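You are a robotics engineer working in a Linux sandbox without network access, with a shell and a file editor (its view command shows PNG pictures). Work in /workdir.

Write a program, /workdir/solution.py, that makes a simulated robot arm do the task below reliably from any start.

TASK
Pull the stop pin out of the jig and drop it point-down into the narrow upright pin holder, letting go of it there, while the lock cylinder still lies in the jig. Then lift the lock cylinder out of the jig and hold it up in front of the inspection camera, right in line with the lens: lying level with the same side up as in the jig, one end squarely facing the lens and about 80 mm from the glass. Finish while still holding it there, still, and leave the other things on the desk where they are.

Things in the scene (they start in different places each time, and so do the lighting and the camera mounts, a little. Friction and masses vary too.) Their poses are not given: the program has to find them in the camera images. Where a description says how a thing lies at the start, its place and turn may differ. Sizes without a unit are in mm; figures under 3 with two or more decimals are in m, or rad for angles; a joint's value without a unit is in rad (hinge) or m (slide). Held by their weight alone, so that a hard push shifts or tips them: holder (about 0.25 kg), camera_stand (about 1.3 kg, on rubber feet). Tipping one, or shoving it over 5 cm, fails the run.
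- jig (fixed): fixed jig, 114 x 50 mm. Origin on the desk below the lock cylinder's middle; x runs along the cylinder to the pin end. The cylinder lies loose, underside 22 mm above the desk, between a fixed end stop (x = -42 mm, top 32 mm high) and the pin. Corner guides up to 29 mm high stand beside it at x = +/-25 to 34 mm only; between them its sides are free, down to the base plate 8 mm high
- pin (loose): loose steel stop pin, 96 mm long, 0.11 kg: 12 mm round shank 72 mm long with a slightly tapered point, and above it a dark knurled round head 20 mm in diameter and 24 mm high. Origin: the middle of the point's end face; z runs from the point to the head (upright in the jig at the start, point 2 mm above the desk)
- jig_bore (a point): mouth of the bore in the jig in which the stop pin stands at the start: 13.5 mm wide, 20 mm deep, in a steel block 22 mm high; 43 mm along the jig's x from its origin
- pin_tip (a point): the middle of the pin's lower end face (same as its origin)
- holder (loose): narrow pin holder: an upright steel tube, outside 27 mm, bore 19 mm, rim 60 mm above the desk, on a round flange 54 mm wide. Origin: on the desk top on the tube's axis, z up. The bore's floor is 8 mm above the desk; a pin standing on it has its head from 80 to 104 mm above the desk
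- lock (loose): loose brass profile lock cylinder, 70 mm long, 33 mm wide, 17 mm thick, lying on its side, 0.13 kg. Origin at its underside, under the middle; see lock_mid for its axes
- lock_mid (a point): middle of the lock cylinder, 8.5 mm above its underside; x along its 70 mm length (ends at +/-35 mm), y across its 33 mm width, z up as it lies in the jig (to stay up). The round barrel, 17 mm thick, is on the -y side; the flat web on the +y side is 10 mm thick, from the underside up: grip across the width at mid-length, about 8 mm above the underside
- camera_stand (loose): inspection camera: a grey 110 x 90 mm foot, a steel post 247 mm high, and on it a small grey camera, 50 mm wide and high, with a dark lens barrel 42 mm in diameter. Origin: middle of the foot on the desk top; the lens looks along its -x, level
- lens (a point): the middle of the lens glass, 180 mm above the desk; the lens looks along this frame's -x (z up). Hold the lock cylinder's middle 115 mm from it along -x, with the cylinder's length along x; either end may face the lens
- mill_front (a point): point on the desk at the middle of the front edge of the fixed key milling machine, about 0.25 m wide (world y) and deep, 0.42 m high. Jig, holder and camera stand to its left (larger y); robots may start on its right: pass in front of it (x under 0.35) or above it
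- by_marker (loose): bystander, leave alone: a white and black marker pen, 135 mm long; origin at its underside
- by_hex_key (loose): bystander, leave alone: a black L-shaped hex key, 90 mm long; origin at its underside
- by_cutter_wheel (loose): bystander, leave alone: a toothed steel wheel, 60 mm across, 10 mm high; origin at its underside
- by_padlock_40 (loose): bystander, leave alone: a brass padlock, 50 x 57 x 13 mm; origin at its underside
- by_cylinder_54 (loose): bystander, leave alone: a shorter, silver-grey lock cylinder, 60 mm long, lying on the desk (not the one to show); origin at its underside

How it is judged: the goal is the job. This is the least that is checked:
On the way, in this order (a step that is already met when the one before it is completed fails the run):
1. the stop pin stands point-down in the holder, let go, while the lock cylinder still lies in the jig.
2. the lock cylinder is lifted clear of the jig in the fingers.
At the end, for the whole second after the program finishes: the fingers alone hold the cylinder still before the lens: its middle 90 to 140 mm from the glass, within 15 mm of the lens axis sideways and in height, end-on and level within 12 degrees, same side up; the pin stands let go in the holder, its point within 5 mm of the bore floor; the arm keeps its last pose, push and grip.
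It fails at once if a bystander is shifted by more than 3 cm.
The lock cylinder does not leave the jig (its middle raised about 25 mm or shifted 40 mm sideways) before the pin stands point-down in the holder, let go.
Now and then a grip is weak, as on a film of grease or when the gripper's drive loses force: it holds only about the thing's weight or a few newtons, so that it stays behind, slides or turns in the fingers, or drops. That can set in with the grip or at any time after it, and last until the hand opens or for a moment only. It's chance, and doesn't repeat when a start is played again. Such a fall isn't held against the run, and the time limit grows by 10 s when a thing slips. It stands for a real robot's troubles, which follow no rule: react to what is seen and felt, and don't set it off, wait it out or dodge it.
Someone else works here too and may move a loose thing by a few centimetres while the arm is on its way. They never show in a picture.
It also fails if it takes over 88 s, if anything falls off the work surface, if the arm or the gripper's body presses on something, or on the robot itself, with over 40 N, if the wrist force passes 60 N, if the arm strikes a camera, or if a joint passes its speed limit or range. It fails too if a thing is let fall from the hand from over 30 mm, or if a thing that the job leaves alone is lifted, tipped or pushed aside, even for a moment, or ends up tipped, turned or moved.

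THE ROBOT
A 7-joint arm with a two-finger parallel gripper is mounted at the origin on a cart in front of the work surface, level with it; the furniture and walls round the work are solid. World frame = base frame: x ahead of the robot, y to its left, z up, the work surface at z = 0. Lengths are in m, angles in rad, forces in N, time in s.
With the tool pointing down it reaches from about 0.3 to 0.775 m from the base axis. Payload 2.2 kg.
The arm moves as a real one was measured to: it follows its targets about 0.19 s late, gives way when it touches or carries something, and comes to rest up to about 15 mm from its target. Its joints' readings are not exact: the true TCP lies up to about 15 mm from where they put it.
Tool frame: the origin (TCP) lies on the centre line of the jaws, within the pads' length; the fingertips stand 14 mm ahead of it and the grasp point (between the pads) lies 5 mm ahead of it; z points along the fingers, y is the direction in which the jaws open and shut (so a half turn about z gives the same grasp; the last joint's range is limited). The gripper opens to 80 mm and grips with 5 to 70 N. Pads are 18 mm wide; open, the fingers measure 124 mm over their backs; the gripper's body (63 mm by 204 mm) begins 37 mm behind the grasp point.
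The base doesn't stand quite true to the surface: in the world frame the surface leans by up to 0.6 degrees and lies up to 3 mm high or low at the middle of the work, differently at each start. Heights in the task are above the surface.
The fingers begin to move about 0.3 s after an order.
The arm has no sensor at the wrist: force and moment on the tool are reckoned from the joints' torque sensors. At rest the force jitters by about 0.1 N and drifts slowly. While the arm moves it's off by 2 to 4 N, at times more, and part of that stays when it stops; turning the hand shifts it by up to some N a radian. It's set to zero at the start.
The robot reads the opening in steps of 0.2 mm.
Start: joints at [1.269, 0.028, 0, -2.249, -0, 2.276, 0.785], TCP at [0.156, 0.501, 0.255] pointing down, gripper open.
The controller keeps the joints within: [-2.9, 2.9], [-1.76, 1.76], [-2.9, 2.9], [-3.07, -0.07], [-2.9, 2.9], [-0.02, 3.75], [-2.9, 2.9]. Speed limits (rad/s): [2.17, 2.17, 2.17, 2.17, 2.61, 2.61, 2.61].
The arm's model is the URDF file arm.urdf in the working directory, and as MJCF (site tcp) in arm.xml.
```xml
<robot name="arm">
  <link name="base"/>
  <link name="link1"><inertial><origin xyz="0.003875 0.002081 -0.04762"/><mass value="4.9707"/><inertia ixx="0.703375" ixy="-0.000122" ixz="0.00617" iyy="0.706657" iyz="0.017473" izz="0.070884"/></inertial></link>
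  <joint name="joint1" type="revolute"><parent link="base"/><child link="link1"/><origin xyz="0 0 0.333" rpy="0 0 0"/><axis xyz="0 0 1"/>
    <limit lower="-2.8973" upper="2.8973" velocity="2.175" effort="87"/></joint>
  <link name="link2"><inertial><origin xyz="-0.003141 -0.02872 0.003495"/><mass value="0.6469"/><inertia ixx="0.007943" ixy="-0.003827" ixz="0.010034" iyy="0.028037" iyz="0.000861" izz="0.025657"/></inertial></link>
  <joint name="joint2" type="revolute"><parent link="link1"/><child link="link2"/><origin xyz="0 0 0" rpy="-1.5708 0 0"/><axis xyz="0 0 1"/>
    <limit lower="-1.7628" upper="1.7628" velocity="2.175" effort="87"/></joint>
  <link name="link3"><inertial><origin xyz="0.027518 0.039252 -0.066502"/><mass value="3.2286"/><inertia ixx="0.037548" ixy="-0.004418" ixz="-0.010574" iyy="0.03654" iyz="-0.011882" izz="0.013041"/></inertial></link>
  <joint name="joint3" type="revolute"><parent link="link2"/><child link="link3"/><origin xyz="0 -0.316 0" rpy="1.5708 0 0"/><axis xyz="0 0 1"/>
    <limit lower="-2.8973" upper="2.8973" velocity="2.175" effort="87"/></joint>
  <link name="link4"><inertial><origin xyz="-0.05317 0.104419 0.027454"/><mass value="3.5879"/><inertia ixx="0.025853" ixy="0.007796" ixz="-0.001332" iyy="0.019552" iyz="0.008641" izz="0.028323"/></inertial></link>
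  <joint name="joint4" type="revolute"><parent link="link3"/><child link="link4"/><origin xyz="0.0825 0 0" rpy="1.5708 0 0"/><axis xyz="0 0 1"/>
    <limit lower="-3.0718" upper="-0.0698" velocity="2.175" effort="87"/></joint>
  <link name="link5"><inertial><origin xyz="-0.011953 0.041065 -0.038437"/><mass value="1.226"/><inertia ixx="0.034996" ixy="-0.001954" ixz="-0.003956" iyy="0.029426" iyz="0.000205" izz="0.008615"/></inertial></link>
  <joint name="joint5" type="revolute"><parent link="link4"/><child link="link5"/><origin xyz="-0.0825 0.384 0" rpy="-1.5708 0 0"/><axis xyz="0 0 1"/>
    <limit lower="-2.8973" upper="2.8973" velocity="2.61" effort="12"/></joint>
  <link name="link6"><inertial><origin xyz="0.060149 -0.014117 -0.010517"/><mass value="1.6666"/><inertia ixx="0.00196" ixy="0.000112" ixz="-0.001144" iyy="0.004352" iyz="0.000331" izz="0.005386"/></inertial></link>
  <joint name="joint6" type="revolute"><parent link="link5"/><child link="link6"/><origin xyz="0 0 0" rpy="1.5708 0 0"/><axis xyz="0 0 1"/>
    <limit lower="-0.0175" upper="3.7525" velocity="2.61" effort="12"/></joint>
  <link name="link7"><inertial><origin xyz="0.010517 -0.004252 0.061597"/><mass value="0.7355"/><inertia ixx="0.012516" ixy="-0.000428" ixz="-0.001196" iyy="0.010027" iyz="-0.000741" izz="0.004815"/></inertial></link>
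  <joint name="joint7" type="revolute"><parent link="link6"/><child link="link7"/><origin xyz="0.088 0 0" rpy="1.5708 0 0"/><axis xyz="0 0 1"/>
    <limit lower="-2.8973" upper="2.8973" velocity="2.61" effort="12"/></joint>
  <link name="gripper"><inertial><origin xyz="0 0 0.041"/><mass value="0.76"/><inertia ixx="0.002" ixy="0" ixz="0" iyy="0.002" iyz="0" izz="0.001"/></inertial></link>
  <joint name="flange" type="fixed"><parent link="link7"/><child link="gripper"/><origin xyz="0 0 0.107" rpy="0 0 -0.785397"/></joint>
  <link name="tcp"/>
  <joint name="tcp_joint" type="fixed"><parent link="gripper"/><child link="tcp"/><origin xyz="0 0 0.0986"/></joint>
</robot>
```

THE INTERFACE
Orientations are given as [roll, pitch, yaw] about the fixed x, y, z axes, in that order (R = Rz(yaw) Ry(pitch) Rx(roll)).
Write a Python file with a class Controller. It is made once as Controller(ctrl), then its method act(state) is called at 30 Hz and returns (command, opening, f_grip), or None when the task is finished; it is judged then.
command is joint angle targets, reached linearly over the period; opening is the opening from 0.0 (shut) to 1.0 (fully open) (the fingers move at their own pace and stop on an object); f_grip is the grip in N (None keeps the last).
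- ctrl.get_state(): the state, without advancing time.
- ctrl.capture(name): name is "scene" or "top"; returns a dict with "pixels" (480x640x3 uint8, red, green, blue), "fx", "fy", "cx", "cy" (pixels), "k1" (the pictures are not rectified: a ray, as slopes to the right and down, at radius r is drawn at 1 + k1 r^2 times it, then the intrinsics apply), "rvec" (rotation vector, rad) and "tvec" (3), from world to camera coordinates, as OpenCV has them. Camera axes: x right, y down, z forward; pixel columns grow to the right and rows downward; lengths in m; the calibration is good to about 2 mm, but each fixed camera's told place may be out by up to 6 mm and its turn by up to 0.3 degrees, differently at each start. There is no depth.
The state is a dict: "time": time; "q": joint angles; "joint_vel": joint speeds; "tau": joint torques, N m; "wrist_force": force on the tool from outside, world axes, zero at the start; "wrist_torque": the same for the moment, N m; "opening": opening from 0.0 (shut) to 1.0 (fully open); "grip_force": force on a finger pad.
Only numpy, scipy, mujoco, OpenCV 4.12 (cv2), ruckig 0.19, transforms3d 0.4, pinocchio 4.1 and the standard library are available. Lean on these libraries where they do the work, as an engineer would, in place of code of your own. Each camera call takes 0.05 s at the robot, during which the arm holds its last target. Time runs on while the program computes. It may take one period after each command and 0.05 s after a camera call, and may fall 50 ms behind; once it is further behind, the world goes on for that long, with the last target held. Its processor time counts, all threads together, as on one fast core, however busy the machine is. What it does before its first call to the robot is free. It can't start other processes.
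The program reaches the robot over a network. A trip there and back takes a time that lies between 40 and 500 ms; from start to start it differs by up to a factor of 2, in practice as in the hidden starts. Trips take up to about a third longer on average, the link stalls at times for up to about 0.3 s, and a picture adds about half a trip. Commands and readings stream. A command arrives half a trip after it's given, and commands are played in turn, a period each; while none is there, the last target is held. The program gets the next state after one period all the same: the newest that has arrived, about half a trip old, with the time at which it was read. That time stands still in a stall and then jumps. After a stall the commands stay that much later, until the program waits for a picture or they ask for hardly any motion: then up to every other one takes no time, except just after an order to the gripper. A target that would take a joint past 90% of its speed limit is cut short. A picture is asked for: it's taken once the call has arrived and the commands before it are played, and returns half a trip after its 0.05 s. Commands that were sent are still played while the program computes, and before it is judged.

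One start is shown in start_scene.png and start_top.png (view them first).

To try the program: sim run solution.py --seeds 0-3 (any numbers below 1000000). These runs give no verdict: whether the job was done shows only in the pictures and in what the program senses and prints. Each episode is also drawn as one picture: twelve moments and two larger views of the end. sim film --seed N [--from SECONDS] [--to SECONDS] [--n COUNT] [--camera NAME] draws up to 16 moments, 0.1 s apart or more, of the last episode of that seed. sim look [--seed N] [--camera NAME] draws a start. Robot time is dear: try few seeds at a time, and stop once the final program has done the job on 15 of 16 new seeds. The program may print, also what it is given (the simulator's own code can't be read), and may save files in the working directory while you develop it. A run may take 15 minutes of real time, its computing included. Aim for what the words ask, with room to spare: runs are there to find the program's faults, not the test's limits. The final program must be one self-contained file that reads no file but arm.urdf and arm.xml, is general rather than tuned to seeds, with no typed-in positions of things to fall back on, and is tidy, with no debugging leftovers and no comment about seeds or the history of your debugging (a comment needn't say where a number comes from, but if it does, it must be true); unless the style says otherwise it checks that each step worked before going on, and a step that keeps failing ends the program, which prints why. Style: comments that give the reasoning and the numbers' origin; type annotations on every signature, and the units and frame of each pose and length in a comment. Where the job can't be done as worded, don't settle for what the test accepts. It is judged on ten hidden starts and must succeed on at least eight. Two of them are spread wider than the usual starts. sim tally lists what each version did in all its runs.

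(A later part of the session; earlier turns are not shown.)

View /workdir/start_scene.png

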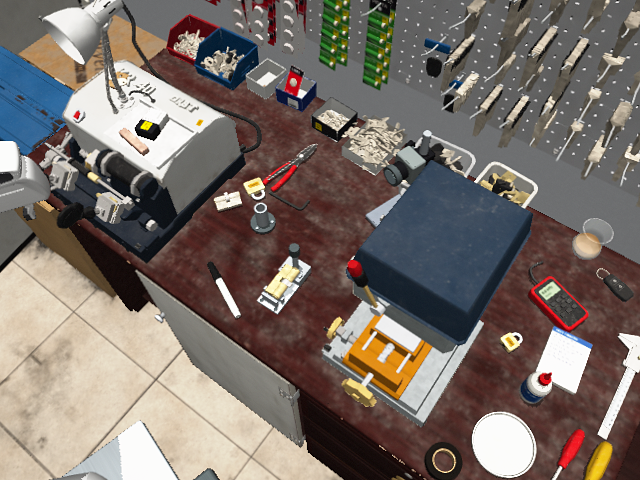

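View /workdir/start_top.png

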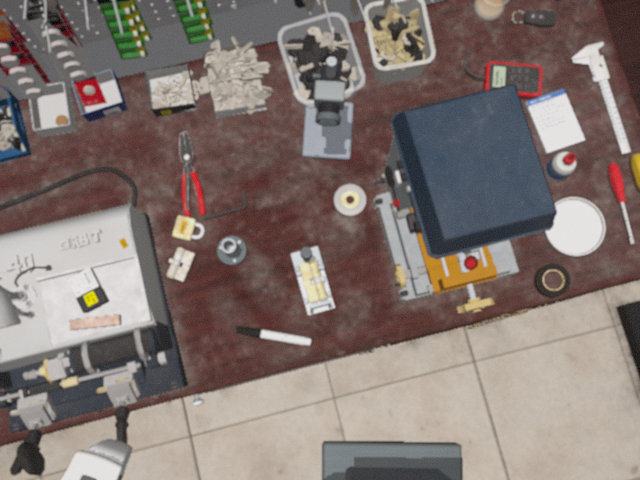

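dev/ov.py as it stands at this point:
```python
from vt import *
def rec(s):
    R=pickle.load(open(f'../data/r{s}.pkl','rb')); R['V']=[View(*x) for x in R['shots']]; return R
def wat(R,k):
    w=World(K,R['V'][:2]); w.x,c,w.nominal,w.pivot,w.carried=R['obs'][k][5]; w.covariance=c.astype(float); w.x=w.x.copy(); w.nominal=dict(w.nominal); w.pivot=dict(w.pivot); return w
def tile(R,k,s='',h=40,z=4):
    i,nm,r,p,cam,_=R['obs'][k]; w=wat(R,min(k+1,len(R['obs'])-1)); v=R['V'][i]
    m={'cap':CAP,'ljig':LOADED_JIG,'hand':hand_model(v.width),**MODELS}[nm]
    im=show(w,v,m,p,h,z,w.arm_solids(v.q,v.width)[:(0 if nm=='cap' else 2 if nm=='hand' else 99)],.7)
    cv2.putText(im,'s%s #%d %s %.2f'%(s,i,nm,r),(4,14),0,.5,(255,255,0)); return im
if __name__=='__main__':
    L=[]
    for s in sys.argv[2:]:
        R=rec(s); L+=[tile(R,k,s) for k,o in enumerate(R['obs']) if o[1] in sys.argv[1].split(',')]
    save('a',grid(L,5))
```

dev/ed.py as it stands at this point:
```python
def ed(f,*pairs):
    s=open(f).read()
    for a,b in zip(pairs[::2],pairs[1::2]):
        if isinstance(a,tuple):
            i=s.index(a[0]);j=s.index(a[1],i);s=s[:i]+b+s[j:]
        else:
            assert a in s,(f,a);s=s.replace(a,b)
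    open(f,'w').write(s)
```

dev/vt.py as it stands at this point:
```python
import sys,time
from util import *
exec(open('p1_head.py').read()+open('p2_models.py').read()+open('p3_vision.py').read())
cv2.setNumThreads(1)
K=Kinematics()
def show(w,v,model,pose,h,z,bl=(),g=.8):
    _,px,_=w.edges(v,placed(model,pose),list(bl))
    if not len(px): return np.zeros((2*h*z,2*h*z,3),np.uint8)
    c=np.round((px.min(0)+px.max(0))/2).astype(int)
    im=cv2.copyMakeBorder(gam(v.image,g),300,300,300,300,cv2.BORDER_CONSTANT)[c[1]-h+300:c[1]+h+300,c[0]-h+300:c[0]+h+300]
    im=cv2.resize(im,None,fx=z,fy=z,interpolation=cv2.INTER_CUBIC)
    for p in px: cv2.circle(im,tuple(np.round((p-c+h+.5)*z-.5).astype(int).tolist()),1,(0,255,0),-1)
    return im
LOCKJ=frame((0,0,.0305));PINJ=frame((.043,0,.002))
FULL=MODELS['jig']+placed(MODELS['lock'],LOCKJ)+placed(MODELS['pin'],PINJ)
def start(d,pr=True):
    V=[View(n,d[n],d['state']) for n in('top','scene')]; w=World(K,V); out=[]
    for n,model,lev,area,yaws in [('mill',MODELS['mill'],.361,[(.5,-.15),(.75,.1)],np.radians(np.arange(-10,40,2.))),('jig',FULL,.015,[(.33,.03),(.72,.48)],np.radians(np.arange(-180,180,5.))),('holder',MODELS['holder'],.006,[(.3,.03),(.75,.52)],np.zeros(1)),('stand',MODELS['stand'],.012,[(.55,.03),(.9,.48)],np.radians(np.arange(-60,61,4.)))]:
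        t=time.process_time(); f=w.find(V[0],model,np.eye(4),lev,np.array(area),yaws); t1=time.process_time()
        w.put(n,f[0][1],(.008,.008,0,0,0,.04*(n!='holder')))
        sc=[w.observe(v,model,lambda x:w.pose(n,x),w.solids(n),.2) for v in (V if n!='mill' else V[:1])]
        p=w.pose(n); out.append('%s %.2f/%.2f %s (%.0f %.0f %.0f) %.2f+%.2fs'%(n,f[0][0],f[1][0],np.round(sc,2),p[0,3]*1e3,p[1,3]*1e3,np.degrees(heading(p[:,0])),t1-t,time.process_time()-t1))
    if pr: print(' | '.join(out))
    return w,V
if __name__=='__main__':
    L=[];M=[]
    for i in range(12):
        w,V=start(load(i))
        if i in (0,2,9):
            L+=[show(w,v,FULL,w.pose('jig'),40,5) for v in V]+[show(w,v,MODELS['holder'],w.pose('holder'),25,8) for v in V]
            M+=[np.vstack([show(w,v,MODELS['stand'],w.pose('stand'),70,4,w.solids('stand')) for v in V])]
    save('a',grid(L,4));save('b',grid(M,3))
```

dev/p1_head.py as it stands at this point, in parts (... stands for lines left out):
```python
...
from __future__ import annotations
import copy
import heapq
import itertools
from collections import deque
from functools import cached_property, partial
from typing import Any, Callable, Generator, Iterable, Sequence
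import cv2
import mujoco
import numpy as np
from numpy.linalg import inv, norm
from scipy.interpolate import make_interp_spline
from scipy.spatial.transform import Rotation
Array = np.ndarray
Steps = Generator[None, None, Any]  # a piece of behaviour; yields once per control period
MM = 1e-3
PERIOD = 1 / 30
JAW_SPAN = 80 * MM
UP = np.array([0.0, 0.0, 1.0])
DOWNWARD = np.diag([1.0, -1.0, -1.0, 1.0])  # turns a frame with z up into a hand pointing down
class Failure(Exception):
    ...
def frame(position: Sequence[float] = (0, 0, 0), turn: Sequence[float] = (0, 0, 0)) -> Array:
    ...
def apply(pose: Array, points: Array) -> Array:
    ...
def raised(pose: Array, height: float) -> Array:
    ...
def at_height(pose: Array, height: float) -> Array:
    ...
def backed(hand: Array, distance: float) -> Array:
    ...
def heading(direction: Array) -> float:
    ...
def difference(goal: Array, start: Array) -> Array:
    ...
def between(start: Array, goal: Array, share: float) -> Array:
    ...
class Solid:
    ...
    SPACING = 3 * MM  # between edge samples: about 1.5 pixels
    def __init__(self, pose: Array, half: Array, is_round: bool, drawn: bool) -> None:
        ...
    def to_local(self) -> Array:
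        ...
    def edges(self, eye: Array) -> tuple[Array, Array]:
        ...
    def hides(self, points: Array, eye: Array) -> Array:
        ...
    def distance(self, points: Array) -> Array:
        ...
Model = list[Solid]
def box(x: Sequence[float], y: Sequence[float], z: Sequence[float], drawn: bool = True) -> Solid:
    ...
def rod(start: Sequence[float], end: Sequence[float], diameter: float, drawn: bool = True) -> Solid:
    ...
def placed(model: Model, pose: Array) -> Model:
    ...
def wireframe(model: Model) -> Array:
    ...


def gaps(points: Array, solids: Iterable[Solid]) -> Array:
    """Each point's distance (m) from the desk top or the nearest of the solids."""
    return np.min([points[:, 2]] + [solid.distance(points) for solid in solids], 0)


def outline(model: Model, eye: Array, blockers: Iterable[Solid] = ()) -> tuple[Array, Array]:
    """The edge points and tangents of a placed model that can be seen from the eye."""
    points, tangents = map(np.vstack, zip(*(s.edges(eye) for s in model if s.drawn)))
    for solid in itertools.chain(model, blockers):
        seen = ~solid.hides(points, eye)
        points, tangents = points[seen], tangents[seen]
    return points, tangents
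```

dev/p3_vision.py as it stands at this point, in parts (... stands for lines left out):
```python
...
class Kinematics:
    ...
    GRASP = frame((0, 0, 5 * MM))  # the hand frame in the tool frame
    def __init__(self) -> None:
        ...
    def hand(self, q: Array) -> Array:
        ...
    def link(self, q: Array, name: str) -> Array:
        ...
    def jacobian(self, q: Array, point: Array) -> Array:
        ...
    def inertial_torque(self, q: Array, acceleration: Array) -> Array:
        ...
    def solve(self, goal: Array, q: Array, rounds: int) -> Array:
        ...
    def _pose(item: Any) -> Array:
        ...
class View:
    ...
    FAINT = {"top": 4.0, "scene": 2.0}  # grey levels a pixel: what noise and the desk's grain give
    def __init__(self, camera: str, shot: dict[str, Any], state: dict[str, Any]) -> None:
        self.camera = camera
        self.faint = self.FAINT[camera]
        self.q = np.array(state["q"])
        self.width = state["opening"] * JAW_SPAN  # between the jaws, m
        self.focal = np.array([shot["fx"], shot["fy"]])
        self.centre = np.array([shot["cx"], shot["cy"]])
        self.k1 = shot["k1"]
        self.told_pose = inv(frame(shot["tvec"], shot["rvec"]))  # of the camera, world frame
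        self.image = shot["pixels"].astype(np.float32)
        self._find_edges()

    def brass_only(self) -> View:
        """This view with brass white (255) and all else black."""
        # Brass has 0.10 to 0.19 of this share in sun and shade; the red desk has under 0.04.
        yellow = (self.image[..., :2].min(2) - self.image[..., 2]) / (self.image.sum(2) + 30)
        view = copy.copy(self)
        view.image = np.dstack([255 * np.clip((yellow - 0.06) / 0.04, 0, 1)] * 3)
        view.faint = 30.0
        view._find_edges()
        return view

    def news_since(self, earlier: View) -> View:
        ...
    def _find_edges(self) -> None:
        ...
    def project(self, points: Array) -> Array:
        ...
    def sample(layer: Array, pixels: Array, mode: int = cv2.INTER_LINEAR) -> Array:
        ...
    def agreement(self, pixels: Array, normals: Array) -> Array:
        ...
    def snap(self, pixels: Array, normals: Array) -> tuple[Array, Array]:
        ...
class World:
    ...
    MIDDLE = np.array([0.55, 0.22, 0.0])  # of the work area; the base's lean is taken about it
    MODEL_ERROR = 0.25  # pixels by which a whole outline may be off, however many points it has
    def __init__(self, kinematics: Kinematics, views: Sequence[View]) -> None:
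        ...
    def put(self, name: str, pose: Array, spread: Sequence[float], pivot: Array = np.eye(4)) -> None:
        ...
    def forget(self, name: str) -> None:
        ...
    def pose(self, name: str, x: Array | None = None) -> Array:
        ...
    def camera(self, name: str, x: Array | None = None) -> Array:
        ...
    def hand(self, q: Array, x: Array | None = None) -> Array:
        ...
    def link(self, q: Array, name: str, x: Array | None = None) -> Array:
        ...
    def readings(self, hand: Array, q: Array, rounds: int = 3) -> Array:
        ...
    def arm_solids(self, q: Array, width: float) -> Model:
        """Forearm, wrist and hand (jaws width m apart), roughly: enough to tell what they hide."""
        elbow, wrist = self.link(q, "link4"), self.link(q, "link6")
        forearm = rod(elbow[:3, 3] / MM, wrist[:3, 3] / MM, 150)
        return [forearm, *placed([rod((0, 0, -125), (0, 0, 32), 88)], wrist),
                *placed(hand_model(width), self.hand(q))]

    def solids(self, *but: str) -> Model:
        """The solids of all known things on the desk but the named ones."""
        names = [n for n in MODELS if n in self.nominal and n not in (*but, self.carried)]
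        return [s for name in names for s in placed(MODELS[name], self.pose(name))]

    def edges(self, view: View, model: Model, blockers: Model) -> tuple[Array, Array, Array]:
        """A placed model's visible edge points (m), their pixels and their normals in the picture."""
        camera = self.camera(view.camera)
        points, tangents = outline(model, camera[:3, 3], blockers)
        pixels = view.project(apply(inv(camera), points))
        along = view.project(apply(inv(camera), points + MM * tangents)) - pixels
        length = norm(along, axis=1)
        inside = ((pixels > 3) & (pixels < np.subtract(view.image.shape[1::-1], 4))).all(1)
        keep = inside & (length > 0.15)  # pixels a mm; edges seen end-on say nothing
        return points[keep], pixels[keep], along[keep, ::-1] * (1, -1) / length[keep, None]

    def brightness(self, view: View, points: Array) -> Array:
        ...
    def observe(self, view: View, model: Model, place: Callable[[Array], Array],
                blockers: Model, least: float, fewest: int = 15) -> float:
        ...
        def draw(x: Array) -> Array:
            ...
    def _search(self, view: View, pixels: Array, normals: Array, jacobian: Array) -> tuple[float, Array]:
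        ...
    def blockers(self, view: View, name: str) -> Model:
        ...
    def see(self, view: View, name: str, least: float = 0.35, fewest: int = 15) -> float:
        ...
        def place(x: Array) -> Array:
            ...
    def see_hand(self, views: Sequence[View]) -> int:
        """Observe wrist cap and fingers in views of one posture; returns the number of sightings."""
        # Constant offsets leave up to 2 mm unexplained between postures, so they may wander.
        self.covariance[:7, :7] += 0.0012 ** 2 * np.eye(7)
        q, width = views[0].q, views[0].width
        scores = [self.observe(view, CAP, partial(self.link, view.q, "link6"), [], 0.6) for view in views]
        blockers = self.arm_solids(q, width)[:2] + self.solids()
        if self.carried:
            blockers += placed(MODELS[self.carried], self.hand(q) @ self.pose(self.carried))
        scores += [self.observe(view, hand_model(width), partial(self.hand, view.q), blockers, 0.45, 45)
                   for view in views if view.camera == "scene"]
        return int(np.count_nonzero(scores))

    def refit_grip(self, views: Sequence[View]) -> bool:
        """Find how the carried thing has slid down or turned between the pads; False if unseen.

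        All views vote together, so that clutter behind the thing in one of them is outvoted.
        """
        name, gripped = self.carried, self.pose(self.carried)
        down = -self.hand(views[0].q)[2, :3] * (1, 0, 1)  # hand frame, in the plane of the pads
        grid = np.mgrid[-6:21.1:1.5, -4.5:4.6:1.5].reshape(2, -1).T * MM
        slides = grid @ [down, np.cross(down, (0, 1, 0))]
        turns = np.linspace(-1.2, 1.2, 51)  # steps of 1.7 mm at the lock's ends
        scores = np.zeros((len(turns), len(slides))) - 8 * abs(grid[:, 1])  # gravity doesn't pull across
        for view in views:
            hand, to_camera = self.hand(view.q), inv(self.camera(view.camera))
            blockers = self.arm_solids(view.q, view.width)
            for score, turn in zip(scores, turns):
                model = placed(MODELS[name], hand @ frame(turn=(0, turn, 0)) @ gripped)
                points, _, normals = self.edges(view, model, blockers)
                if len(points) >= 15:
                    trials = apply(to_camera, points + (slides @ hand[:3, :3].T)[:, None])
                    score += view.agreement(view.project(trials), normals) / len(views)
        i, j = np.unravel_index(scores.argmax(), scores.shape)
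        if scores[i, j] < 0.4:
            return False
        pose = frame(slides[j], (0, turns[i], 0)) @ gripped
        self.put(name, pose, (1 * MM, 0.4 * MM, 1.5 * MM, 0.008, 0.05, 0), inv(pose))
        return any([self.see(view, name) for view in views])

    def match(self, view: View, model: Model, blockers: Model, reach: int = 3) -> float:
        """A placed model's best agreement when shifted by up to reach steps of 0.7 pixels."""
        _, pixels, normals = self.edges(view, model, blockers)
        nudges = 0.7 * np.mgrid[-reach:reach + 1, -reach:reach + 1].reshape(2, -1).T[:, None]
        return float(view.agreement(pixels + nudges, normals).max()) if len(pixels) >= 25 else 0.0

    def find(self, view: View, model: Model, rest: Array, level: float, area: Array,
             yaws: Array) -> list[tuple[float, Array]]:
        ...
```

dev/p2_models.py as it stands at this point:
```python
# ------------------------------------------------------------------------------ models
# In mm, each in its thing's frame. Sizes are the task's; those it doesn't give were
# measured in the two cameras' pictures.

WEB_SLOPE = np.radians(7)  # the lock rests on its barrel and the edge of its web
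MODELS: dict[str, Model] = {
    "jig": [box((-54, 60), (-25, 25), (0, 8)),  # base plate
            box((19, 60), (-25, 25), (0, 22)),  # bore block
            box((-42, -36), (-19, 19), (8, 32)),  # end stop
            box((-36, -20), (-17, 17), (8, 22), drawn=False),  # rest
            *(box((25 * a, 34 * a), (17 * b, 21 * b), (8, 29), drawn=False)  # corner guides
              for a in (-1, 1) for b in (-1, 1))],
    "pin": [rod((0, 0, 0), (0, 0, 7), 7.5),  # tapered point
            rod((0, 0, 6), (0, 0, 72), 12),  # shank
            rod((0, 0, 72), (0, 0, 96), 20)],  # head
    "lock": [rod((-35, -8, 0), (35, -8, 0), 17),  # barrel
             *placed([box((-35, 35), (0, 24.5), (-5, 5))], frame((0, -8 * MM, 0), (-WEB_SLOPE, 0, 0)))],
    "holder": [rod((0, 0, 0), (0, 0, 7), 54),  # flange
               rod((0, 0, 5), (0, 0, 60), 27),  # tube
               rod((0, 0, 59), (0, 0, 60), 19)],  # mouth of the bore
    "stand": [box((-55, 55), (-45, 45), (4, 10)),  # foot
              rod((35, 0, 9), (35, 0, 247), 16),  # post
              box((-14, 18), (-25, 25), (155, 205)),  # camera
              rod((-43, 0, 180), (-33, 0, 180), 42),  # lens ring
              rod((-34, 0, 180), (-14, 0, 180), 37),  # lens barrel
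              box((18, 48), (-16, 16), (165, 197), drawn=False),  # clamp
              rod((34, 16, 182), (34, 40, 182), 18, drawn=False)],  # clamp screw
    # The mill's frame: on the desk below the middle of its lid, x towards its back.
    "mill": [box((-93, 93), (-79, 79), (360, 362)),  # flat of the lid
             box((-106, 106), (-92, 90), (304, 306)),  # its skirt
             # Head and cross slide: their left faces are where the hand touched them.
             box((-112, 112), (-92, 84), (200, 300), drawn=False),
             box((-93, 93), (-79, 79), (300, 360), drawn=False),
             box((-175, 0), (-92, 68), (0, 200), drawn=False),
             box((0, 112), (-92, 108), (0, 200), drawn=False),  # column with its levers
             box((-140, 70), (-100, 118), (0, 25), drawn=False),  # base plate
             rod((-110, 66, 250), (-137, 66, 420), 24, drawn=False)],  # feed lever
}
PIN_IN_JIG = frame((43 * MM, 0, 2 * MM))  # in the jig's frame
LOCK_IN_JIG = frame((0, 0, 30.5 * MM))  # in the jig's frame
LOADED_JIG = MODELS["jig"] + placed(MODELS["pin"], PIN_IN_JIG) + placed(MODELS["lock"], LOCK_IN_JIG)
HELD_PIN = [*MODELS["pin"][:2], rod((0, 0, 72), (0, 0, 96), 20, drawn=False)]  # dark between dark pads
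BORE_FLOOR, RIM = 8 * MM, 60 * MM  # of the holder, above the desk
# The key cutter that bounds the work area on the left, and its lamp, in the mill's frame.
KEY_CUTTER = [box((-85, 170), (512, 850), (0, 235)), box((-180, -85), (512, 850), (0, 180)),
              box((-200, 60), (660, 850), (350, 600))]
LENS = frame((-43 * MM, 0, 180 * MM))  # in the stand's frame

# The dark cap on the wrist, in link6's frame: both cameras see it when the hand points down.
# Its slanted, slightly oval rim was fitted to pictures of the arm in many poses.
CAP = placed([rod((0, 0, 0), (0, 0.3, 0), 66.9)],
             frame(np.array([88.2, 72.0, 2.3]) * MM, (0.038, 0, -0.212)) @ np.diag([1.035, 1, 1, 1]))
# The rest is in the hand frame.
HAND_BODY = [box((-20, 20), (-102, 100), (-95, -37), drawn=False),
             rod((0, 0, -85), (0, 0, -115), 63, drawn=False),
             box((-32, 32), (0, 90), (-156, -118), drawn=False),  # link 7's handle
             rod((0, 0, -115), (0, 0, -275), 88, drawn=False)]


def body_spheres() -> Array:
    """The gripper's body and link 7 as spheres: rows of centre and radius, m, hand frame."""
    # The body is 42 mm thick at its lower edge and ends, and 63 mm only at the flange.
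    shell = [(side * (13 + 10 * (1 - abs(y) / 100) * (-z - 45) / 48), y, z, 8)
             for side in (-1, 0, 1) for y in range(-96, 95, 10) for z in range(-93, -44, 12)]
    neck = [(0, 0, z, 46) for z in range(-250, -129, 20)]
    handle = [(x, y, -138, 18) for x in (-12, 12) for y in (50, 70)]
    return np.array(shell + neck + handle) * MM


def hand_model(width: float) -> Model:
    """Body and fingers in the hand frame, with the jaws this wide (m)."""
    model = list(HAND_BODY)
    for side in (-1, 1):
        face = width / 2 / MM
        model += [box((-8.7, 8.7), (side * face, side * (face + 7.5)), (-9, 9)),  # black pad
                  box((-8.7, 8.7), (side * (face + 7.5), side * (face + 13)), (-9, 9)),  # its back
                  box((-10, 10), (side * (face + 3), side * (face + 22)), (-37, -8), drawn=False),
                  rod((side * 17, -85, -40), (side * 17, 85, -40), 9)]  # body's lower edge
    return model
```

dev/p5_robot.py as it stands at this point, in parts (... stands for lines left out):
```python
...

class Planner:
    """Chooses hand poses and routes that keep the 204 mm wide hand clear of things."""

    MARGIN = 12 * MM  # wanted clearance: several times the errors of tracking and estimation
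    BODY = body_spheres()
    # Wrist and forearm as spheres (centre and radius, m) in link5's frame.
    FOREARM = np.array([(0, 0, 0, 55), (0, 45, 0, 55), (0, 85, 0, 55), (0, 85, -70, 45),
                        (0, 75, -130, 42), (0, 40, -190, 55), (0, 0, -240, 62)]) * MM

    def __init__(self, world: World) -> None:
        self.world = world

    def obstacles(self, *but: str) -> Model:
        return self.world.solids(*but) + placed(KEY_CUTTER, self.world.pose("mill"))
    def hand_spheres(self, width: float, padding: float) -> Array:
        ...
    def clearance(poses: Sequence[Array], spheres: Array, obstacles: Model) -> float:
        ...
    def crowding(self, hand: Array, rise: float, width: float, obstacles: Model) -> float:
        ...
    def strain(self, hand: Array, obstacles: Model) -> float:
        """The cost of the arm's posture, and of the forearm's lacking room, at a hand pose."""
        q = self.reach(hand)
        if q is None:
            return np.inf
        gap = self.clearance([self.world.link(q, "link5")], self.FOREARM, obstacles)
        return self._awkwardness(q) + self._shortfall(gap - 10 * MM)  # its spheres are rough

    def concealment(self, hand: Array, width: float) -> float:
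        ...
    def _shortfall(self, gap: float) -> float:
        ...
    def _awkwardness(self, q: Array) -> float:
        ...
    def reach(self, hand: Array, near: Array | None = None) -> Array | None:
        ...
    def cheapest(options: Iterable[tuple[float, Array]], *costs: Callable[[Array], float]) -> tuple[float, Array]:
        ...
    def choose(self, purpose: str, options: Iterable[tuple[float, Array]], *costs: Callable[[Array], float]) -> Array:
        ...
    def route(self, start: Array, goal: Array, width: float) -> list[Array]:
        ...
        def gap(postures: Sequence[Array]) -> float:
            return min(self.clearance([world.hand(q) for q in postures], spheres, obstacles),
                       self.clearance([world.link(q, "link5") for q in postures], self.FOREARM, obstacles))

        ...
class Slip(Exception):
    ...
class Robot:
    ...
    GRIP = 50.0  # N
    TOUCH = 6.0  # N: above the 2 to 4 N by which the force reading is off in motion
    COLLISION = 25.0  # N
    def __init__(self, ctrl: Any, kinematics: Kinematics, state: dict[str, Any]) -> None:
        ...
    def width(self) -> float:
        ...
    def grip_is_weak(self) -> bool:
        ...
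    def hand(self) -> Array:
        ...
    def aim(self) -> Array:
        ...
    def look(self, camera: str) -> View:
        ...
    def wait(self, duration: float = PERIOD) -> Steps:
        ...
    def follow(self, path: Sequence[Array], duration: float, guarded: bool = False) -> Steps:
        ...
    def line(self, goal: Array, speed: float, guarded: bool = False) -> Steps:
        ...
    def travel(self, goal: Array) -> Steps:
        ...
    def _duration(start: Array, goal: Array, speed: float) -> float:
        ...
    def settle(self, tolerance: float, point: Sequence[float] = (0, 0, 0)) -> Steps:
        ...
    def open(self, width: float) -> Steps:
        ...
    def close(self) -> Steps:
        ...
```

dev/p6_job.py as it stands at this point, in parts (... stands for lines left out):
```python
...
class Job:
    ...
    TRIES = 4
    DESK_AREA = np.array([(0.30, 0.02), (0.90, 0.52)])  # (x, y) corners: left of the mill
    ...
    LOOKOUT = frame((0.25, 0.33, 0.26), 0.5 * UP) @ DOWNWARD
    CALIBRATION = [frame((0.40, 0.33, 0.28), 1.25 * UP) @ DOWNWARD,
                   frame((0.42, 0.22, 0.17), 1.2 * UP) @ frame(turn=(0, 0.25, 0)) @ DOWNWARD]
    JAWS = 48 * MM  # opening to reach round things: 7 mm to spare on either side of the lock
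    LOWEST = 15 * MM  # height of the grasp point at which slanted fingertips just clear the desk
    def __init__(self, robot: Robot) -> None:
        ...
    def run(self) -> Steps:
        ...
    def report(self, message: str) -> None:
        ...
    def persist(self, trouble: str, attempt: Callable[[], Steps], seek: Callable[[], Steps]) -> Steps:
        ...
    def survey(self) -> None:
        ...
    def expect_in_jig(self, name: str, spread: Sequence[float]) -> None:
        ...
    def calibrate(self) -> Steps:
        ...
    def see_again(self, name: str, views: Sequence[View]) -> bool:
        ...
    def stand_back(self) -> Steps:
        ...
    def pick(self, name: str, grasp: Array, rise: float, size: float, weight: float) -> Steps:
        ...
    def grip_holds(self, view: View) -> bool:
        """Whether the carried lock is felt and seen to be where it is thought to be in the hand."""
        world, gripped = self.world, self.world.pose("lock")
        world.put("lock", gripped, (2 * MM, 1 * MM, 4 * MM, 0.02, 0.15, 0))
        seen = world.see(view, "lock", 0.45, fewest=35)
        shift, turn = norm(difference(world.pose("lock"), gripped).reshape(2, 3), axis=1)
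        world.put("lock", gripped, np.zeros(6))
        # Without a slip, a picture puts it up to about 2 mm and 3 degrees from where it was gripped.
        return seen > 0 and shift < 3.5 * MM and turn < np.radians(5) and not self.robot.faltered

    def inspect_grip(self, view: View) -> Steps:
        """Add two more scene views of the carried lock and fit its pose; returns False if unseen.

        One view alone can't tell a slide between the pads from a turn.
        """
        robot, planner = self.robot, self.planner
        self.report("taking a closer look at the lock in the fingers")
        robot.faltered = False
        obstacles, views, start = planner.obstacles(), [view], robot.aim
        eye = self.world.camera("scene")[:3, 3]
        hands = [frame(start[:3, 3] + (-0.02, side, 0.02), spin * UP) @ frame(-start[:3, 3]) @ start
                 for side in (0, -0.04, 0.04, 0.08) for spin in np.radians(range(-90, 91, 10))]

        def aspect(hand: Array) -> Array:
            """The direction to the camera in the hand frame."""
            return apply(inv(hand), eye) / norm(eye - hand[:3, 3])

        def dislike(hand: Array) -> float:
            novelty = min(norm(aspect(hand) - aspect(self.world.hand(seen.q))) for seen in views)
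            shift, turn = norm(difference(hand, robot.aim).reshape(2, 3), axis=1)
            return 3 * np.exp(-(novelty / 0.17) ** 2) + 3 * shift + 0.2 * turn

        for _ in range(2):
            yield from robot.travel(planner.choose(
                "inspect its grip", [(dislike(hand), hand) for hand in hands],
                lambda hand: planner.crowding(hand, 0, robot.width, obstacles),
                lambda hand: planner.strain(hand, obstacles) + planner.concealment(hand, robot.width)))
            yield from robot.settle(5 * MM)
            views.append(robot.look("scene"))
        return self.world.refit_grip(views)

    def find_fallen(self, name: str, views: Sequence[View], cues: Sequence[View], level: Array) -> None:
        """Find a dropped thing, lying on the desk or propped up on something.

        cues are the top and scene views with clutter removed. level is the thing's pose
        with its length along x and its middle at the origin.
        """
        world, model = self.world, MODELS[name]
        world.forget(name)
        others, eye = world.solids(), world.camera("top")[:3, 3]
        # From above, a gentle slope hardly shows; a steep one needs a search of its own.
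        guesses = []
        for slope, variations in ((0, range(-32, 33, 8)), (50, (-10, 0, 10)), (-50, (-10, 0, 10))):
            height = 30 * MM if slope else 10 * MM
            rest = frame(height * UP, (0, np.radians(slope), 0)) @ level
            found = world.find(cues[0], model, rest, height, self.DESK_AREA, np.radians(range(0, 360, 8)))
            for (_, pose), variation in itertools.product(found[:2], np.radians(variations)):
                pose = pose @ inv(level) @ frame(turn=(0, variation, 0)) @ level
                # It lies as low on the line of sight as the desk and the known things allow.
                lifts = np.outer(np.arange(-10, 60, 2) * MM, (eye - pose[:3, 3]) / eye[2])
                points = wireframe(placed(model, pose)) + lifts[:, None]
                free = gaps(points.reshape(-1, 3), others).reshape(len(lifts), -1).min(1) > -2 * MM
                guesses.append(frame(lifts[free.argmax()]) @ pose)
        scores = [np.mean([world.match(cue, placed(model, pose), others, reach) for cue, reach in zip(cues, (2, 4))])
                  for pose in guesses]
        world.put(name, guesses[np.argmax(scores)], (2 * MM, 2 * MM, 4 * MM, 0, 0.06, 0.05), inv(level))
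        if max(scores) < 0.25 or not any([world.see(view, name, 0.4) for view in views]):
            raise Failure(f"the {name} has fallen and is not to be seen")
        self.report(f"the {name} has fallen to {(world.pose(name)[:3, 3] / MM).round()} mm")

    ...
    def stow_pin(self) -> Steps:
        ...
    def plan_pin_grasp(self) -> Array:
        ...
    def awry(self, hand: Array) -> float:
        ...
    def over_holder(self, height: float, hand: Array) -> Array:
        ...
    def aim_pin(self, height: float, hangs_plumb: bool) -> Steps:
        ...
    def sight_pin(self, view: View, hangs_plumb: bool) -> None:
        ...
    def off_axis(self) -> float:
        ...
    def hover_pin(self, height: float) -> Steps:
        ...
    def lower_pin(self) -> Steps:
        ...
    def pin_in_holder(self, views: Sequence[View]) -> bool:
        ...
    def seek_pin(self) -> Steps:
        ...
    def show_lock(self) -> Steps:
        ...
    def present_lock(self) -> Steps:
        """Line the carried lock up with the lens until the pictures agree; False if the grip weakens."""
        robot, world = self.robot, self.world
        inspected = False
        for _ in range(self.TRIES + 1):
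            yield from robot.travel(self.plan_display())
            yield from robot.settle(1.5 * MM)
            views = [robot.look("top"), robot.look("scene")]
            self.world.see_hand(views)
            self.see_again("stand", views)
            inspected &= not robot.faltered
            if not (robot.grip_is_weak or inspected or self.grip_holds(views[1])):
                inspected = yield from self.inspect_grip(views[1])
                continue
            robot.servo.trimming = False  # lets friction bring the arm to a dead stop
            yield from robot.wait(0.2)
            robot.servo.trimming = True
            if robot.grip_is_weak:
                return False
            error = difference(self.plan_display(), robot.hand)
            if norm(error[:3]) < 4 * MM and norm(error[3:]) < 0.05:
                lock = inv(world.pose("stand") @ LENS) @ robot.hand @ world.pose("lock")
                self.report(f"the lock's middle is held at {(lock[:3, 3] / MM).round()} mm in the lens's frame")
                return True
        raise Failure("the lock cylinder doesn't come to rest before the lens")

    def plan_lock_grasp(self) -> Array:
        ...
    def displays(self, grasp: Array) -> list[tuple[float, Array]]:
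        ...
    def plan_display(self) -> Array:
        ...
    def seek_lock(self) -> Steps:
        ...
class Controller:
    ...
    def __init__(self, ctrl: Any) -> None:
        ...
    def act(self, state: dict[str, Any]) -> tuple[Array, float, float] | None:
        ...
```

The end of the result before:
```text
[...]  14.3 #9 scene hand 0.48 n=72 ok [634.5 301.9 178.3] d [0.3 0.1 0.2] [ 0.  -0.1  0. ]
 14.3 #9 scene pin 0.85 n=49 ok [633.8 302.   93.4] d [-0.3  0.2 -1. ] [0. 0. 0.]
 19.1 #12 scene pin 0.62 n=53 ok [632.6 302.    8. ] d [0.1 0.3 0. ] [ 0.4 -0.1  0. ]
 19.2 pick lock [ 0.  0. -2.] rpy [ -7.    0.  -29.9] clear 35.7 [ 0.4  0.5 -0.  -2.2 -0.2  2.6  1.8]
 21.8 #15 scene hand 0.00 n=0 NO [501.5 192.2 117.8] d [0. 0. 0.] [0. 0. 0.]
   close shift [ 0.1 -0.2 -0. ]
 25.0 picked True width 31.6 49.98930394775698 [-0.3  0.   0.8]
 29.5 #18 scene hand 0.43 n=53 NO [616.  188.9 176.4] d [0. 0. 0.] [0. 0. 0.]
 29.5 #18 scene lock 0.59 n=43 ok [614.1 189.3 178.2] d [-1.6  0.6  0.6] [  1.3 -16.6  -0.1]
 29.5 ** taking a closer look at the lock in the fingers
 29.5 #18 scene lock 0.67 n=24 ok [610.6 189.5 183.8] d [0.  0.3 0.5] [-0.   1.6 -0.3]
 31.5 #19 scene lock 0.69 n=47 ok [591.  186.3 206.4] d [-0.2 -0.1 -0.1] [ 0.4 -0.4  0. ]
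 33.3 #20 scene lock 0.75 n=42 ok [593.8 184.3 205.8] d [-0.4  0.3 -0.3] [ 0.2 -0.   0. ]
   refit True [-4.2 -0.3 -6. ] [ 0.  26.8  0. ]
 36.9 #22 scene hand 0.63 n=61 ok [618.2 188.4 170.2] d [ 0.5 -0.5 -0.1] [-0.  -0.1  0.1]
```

```bash
cd /workdir/dev; python -c "
from ov import *
L=[];Pl=[]
for s in (96,18):
  R=rec(s);L+=[tile(R,k,s,25,8) for k,o in enumerate(R['obs']) if o[1]=='lock']
  g=R['log'];t=np.array([l[0]['time'] for l in g])
  Pl+=[plot([(t,np.array([l[0]['wrist_force'][j] for l in g])) for j in range(3)]+[(t,np.array([l[0]['grip_force']/10 for l in g]))],1600,160,str(s))]
save('a',np.vstack([grid(L,4)]+Pl))"
```

View /workdir/dev/a.png

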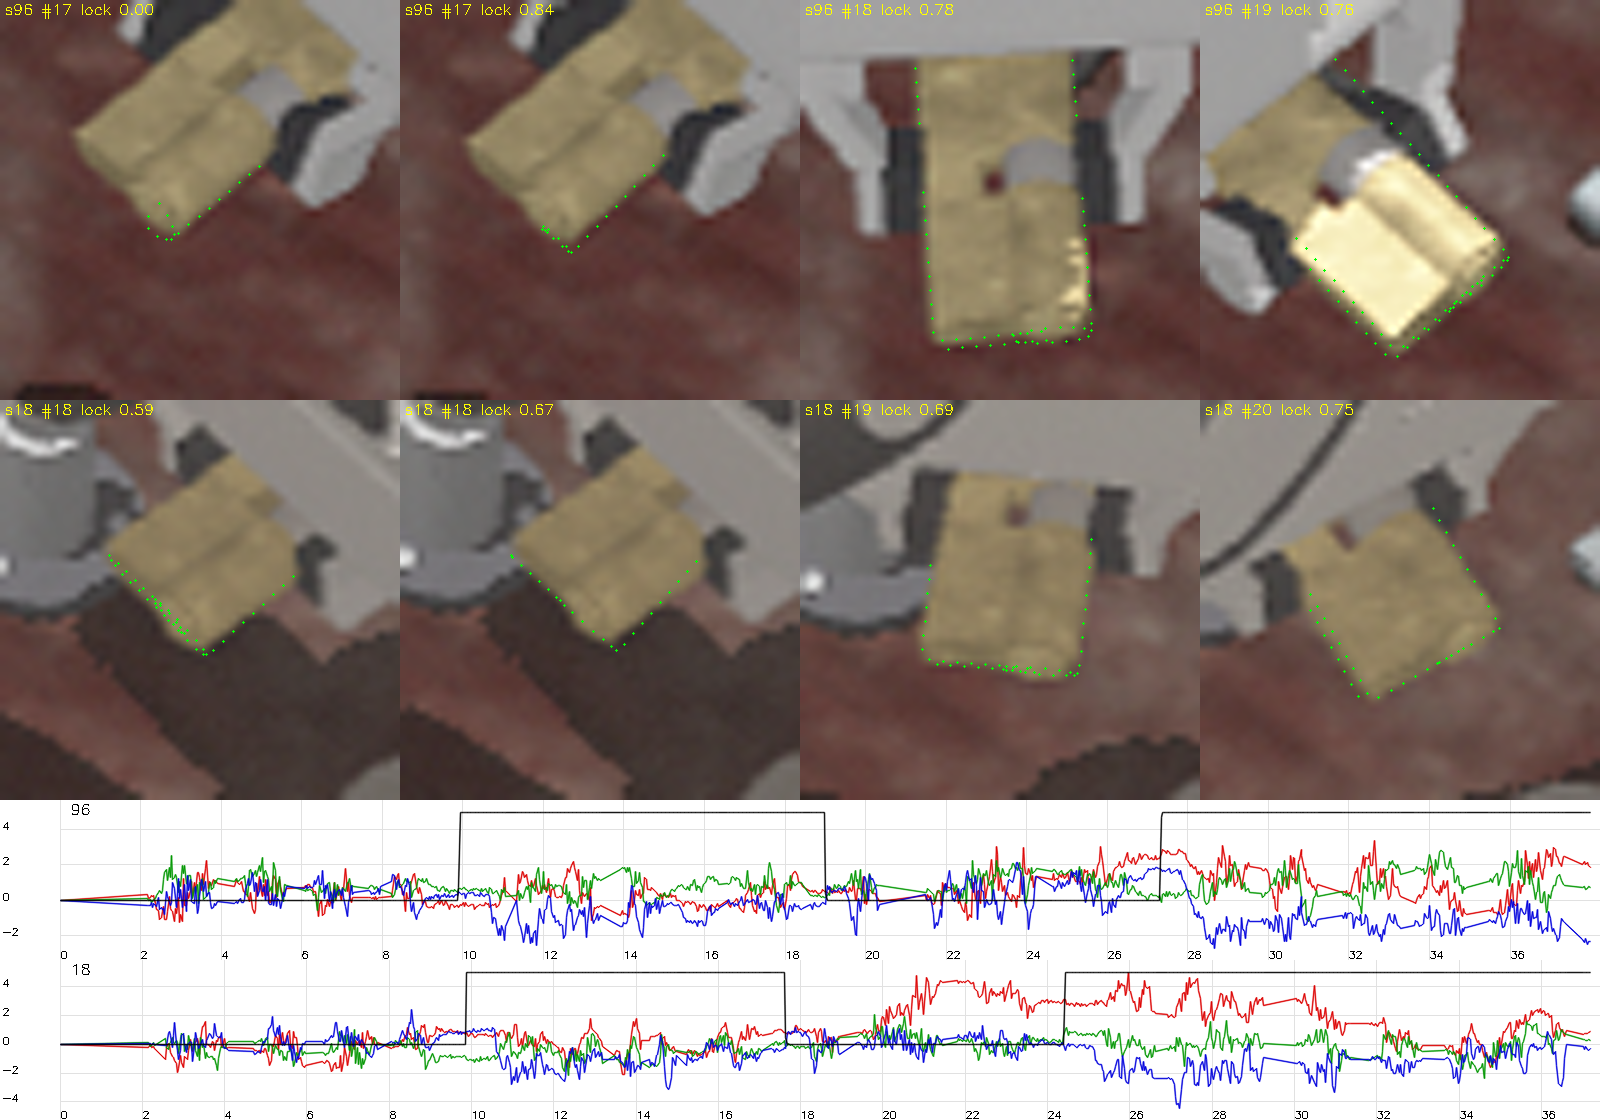

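```bash
cd /workdir/dev; python - <<'E'
from ed import ed
ed('p1_head.py','''def outline(model: Model, eye: Array, blockers: Iterable[Solid] = ()) -> tuple[Array, Array]:
    """The edge points and tangents of a placed model that can be seen from the eye."""''','''def outline(model: Model, eye: Array, blockers: Model, silhouette: bool) -> tuple[Array, Array]:
    """The edge points (m) and tangents of a placed model that the eye sees: all, or its silhouette."""''',
'''tangents[seen]
    return''','''tangents[seen]
    if silhouette and len(points):  # on it, a ray passing just to one side misses the model
        aside = np.cross(tangents, points - eye)
        aside *= 0.7 * MM / (norm(aside, axis=1, keepdims=True) + 1e-9)
        inner = np.all([np.any([s.hides(2 * (points + sign * aside) - eye, eye) for s in model], 0)
                        for sign in (-1, 1)], 0)
        points, tangents = points[~inner], tangents[~inner]
    return''')
ed('p3_vision.py','outline(model, camera[:3, 3], blockers)','outline(model, camera[:3, 3], blockers, view.is_mask)',
'        self.q = np','        self.is_mask = False  # a mask shows silhouettes only\n        self.q = np',
'view.faint = 30.0','view.faint, view.is_mask = 30.0, True',
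('        elbow, wrist = self.link','    def solids('),'''        return placed(FOREARM, self.link(q, "link5")) + placed(hand_model(width), self.hand(q))

''','self.arm_solids(q, width)[:2]','placed(FOREARM, self.link(q, "link5"))',
('    def refit_grip(','    def match('),'''    def refit_grip(self, view: View) -> bool:
        """Find how the carried thing has slid and turned between the pads, from a view of its side.

        Returns False if it isn't seen.
        """
        name, gripped, hand = self.carried, self.pose(self.carried), self.hand(view.q)
        to_camera, blockers = inv(self.camera(view.camera)), self.blockers(view, name)
        slides = np.mgrid[-15:16, 0:1, -8:16].reshape(3, -1).T * MM  # hand frame
        turns = np.linspace(-1.2, 1.2, 61)  # steps of 1.4 mm at the lock's ends
        support = np.zeros((len(turns), len(slides)))  # edge points that agree
        for row, turn in zip(support, turns):
            model = placed(MODELS[name], hand @ frame(turn=(0, turn, 0)) @ gripped)
            points, _, normals = self.edges(view, model, blockers)
            if len(points):
                trials = apply(to_camera, points + (slides @ hand[:3, :3].T)[:, None])
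                row += view.agreement(view.project(trials), normals) * len(points)
        i, j = np.unravel_index(support.argmax(), support.shape)
        self.put(name, frame(slides[j], (0, turns[i], 0)) @ gripped, (MM, 0.5 * MM, MM, 0, 0.04, 0))
        if self.see(view, name, 0.5, fewest=25):
            return True
        self.put(name, gripped, np.zeros(6))
        return False

''')
ed('p2_models.py','# The rest is in','''# Wrist and forearm, in link5's frame.
FOREARM = [rod((0, -32, 0), (0, 125, 0), 88), rod((0, 85, 0), (0, 70, -170), 70),
           rod((0, 0, -170), (0, 0, -400), 115)]
# The rest is in''')
ed('p5_robot.py','self.FOREARM','self.ARM','    FOREARM = np','    ARM = np','                        (0, 75, -130','                    (0, 75, -130')
ed('p6_job.py','seen = world.see(view, "lock", 0.45, fewest=35)','seen = world.see(view.brass_only(), "lock", 0.5, fewest=25)',
'self.inspect_grip(views[1])','self.inspect_grip()',
('    def inspect_grip(','    def find_fallen'),'''    def inspect_grip(self) -> Steps:
        """Measure the carried lock's pose in the hand; returns False if it isn't seen.

        From above a turn looks much like a slide, so the hand rolls away from the scene
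        camera until that sees the lock's side, under the gripper's body.
        """
        robot, planner = self.robot, self.planner
        self.report("taking a closer look at the lock in the fingers")
        obstacles, grasp = planner.obstacles(), inv(self.world.pose("lock"))
        options = []
        for left, yaw, roll in itertools.product((-0.04, 0, 0.04), np.radians(range(-40, 41, 15)),
                                                 np.radians((15, 25, 35, 45))):
            spot = robot.aim[:3, 3] + (-0.02, left, 0)
            hand = frame(spot, yaw * UP) @ frame(turn=(-roll, 0, 0)) @ grasp
            turn = norm(difference(hand, robot.aim)[3:])
            options.append((8 * max(0, 0.85 - self.awry(hand)) + 0.4 * turn + 3 * abs(left), hand))
        yield from robot.travel(planner.choose(
            "inspect its grip", options,
            lambda hand: planner.crowding(hand, 0, robot.width, obstacles),
            lambda hand: planner.strain(hand, obstacles) + 2 * planner.concealment(hand, robot.width)))
        yield from robot.settle(5 * MM)
        robot.faltered = False
        view = robot.look("scene")
        self.world.see_hand([view])
        return self.world.refit_grip(view.brass_only())

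''')
E
sed -i 's/w.arm_solids(v.q,v.width)\[:(0 if nm==.cap. else 2 if/w.arm_solids(v.q,v.width)[:(0 if nm=="cap" else 3 if/' ov.py
cat > t4.py <<'E'
from ov import *
L=[]
for s in (0,4,8,9,10,11,12,13,14,15,16,17,18,62,78,84,96,105):
  R=rec(s);ks=[k for k,o in enumerate(R['obs']) if o[5][4]=='lock' and o[1]=='stand' and R['V'][o[0]].camera=='scene'];k=ks[0];v=R['V'][R['obs'][k][0]];o=[]
  vm=copy.copy(v);vm.is_mask=True
  for vv in (vm,v.brass_only()):
    w=wat(R,k);g=w.pose('lock');w.put("lock", g, (2 * MM, 1 * MM, 4 * MM, 0.02, 0.15, 0));n=len(w.edges(vv,placed(MODELS['lock'],w.hand(v.q)@g),w.blockers(v,'lock'))[0]);sc=w.see(vv,'lock',0);d=w.x[w.slots['lock']];o+=[round(sc,2),d[:3]*1e3,round(np.degrees(d[4]),1)]
  print(s,n,*o);L.append(show(w,vv,MODELS['lock'],w.hand(v.q)@w.pose('lock'),22,6,w.blockers(v,'lock')))
save('a',grid(L,6))
E
OMP_NUM_THREADS=1 python t4.py
```

View /workdir/dev/a.png

```text
0 22 0.62 [ 5.45 -0.6   1.23] -10.5 0.45 [-0.42 -0.11 -1.66] -4.8
4 35 0.79 [ 1.76 -0.38 -1.41] -1.7 0.76 [ 1.04 -0.38 -2.37] -1.9
8 35 0.8 [ 2.11 -0.47 -0.63] -2.7 0.75 [ 1.67 -0.52 -1.5 ] -1.5
9 36 0.68 [ 1.97 -0.39 -0.76] -1.2 0.74 [ 0.65 -0.34 -2.24] -2.9
10 35 0.79 [ 1.79 -0.49 -0.15] 0.0 0.83 [ 2.13 -0.61 -0.02] -0.4
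11 28 0.87 [ 0.49 -0.62 -4.82] -6.6 0.82 [-0.34 -0.58 -5.91] -5.9
12 35 0.86 [ 0.43  0.02 -0.3 ] -2.1 0.81 [-0.12 -0.06 -1.38] -1.1
13 36 0.83 [ 1.4  -0.35 -1.63] -1.3 0.77 [ 1.05 -0.33 -1.72] -0.9
14 46 0.81 [ 2.68 -0.6  -3.89] -0.5 0.74 [ 2.83 -0.61 -3.62] -1.4
15 33 0.84 [ 1.17 -0.54 -1.99] -1.6 0.83 [ 0.66 -0.58 -2.38] -2.9
16 36 0.68 [ 1.34 -0.23 -1.76] -1.5 0.78 [ 1.33 -0.25 -1.8 ] -2.6
17 35 0.71 [ 2.38 -0.24 -1.25] -4.3 0.78 [ 1.5  -0.31 -2.42] -2.1
18 35 0.7 [-1.01 -0.08 -3.05] -0.7 0.79 [-0.67 -0.13 -3.05] -1.6
62 38 0.76 [ 2.14 -0.71 -3.27] -0.6 0.81 [ 1.8  -0.7  -3.27] -0.6
78 46 0.88 [ 1.58 -0.64 -1.92] 3.5 0.8 [ 1.28 -0.59 -1.8 ] 3.2
84 44 0.86 [ 2.3  -0.22  0.19] 3.8 0.8 [ 1.27 -0.14  0.13] 2.9
96 38 0.85 [ 1.7  -0.3  -0.58] 1.9 0.8 [ 1.69 -0.34 -0.73] 2.3
105 13 0.0 [0. 0. 0.] 0.0 0.0 [0. 0. 0.] 0.0
```

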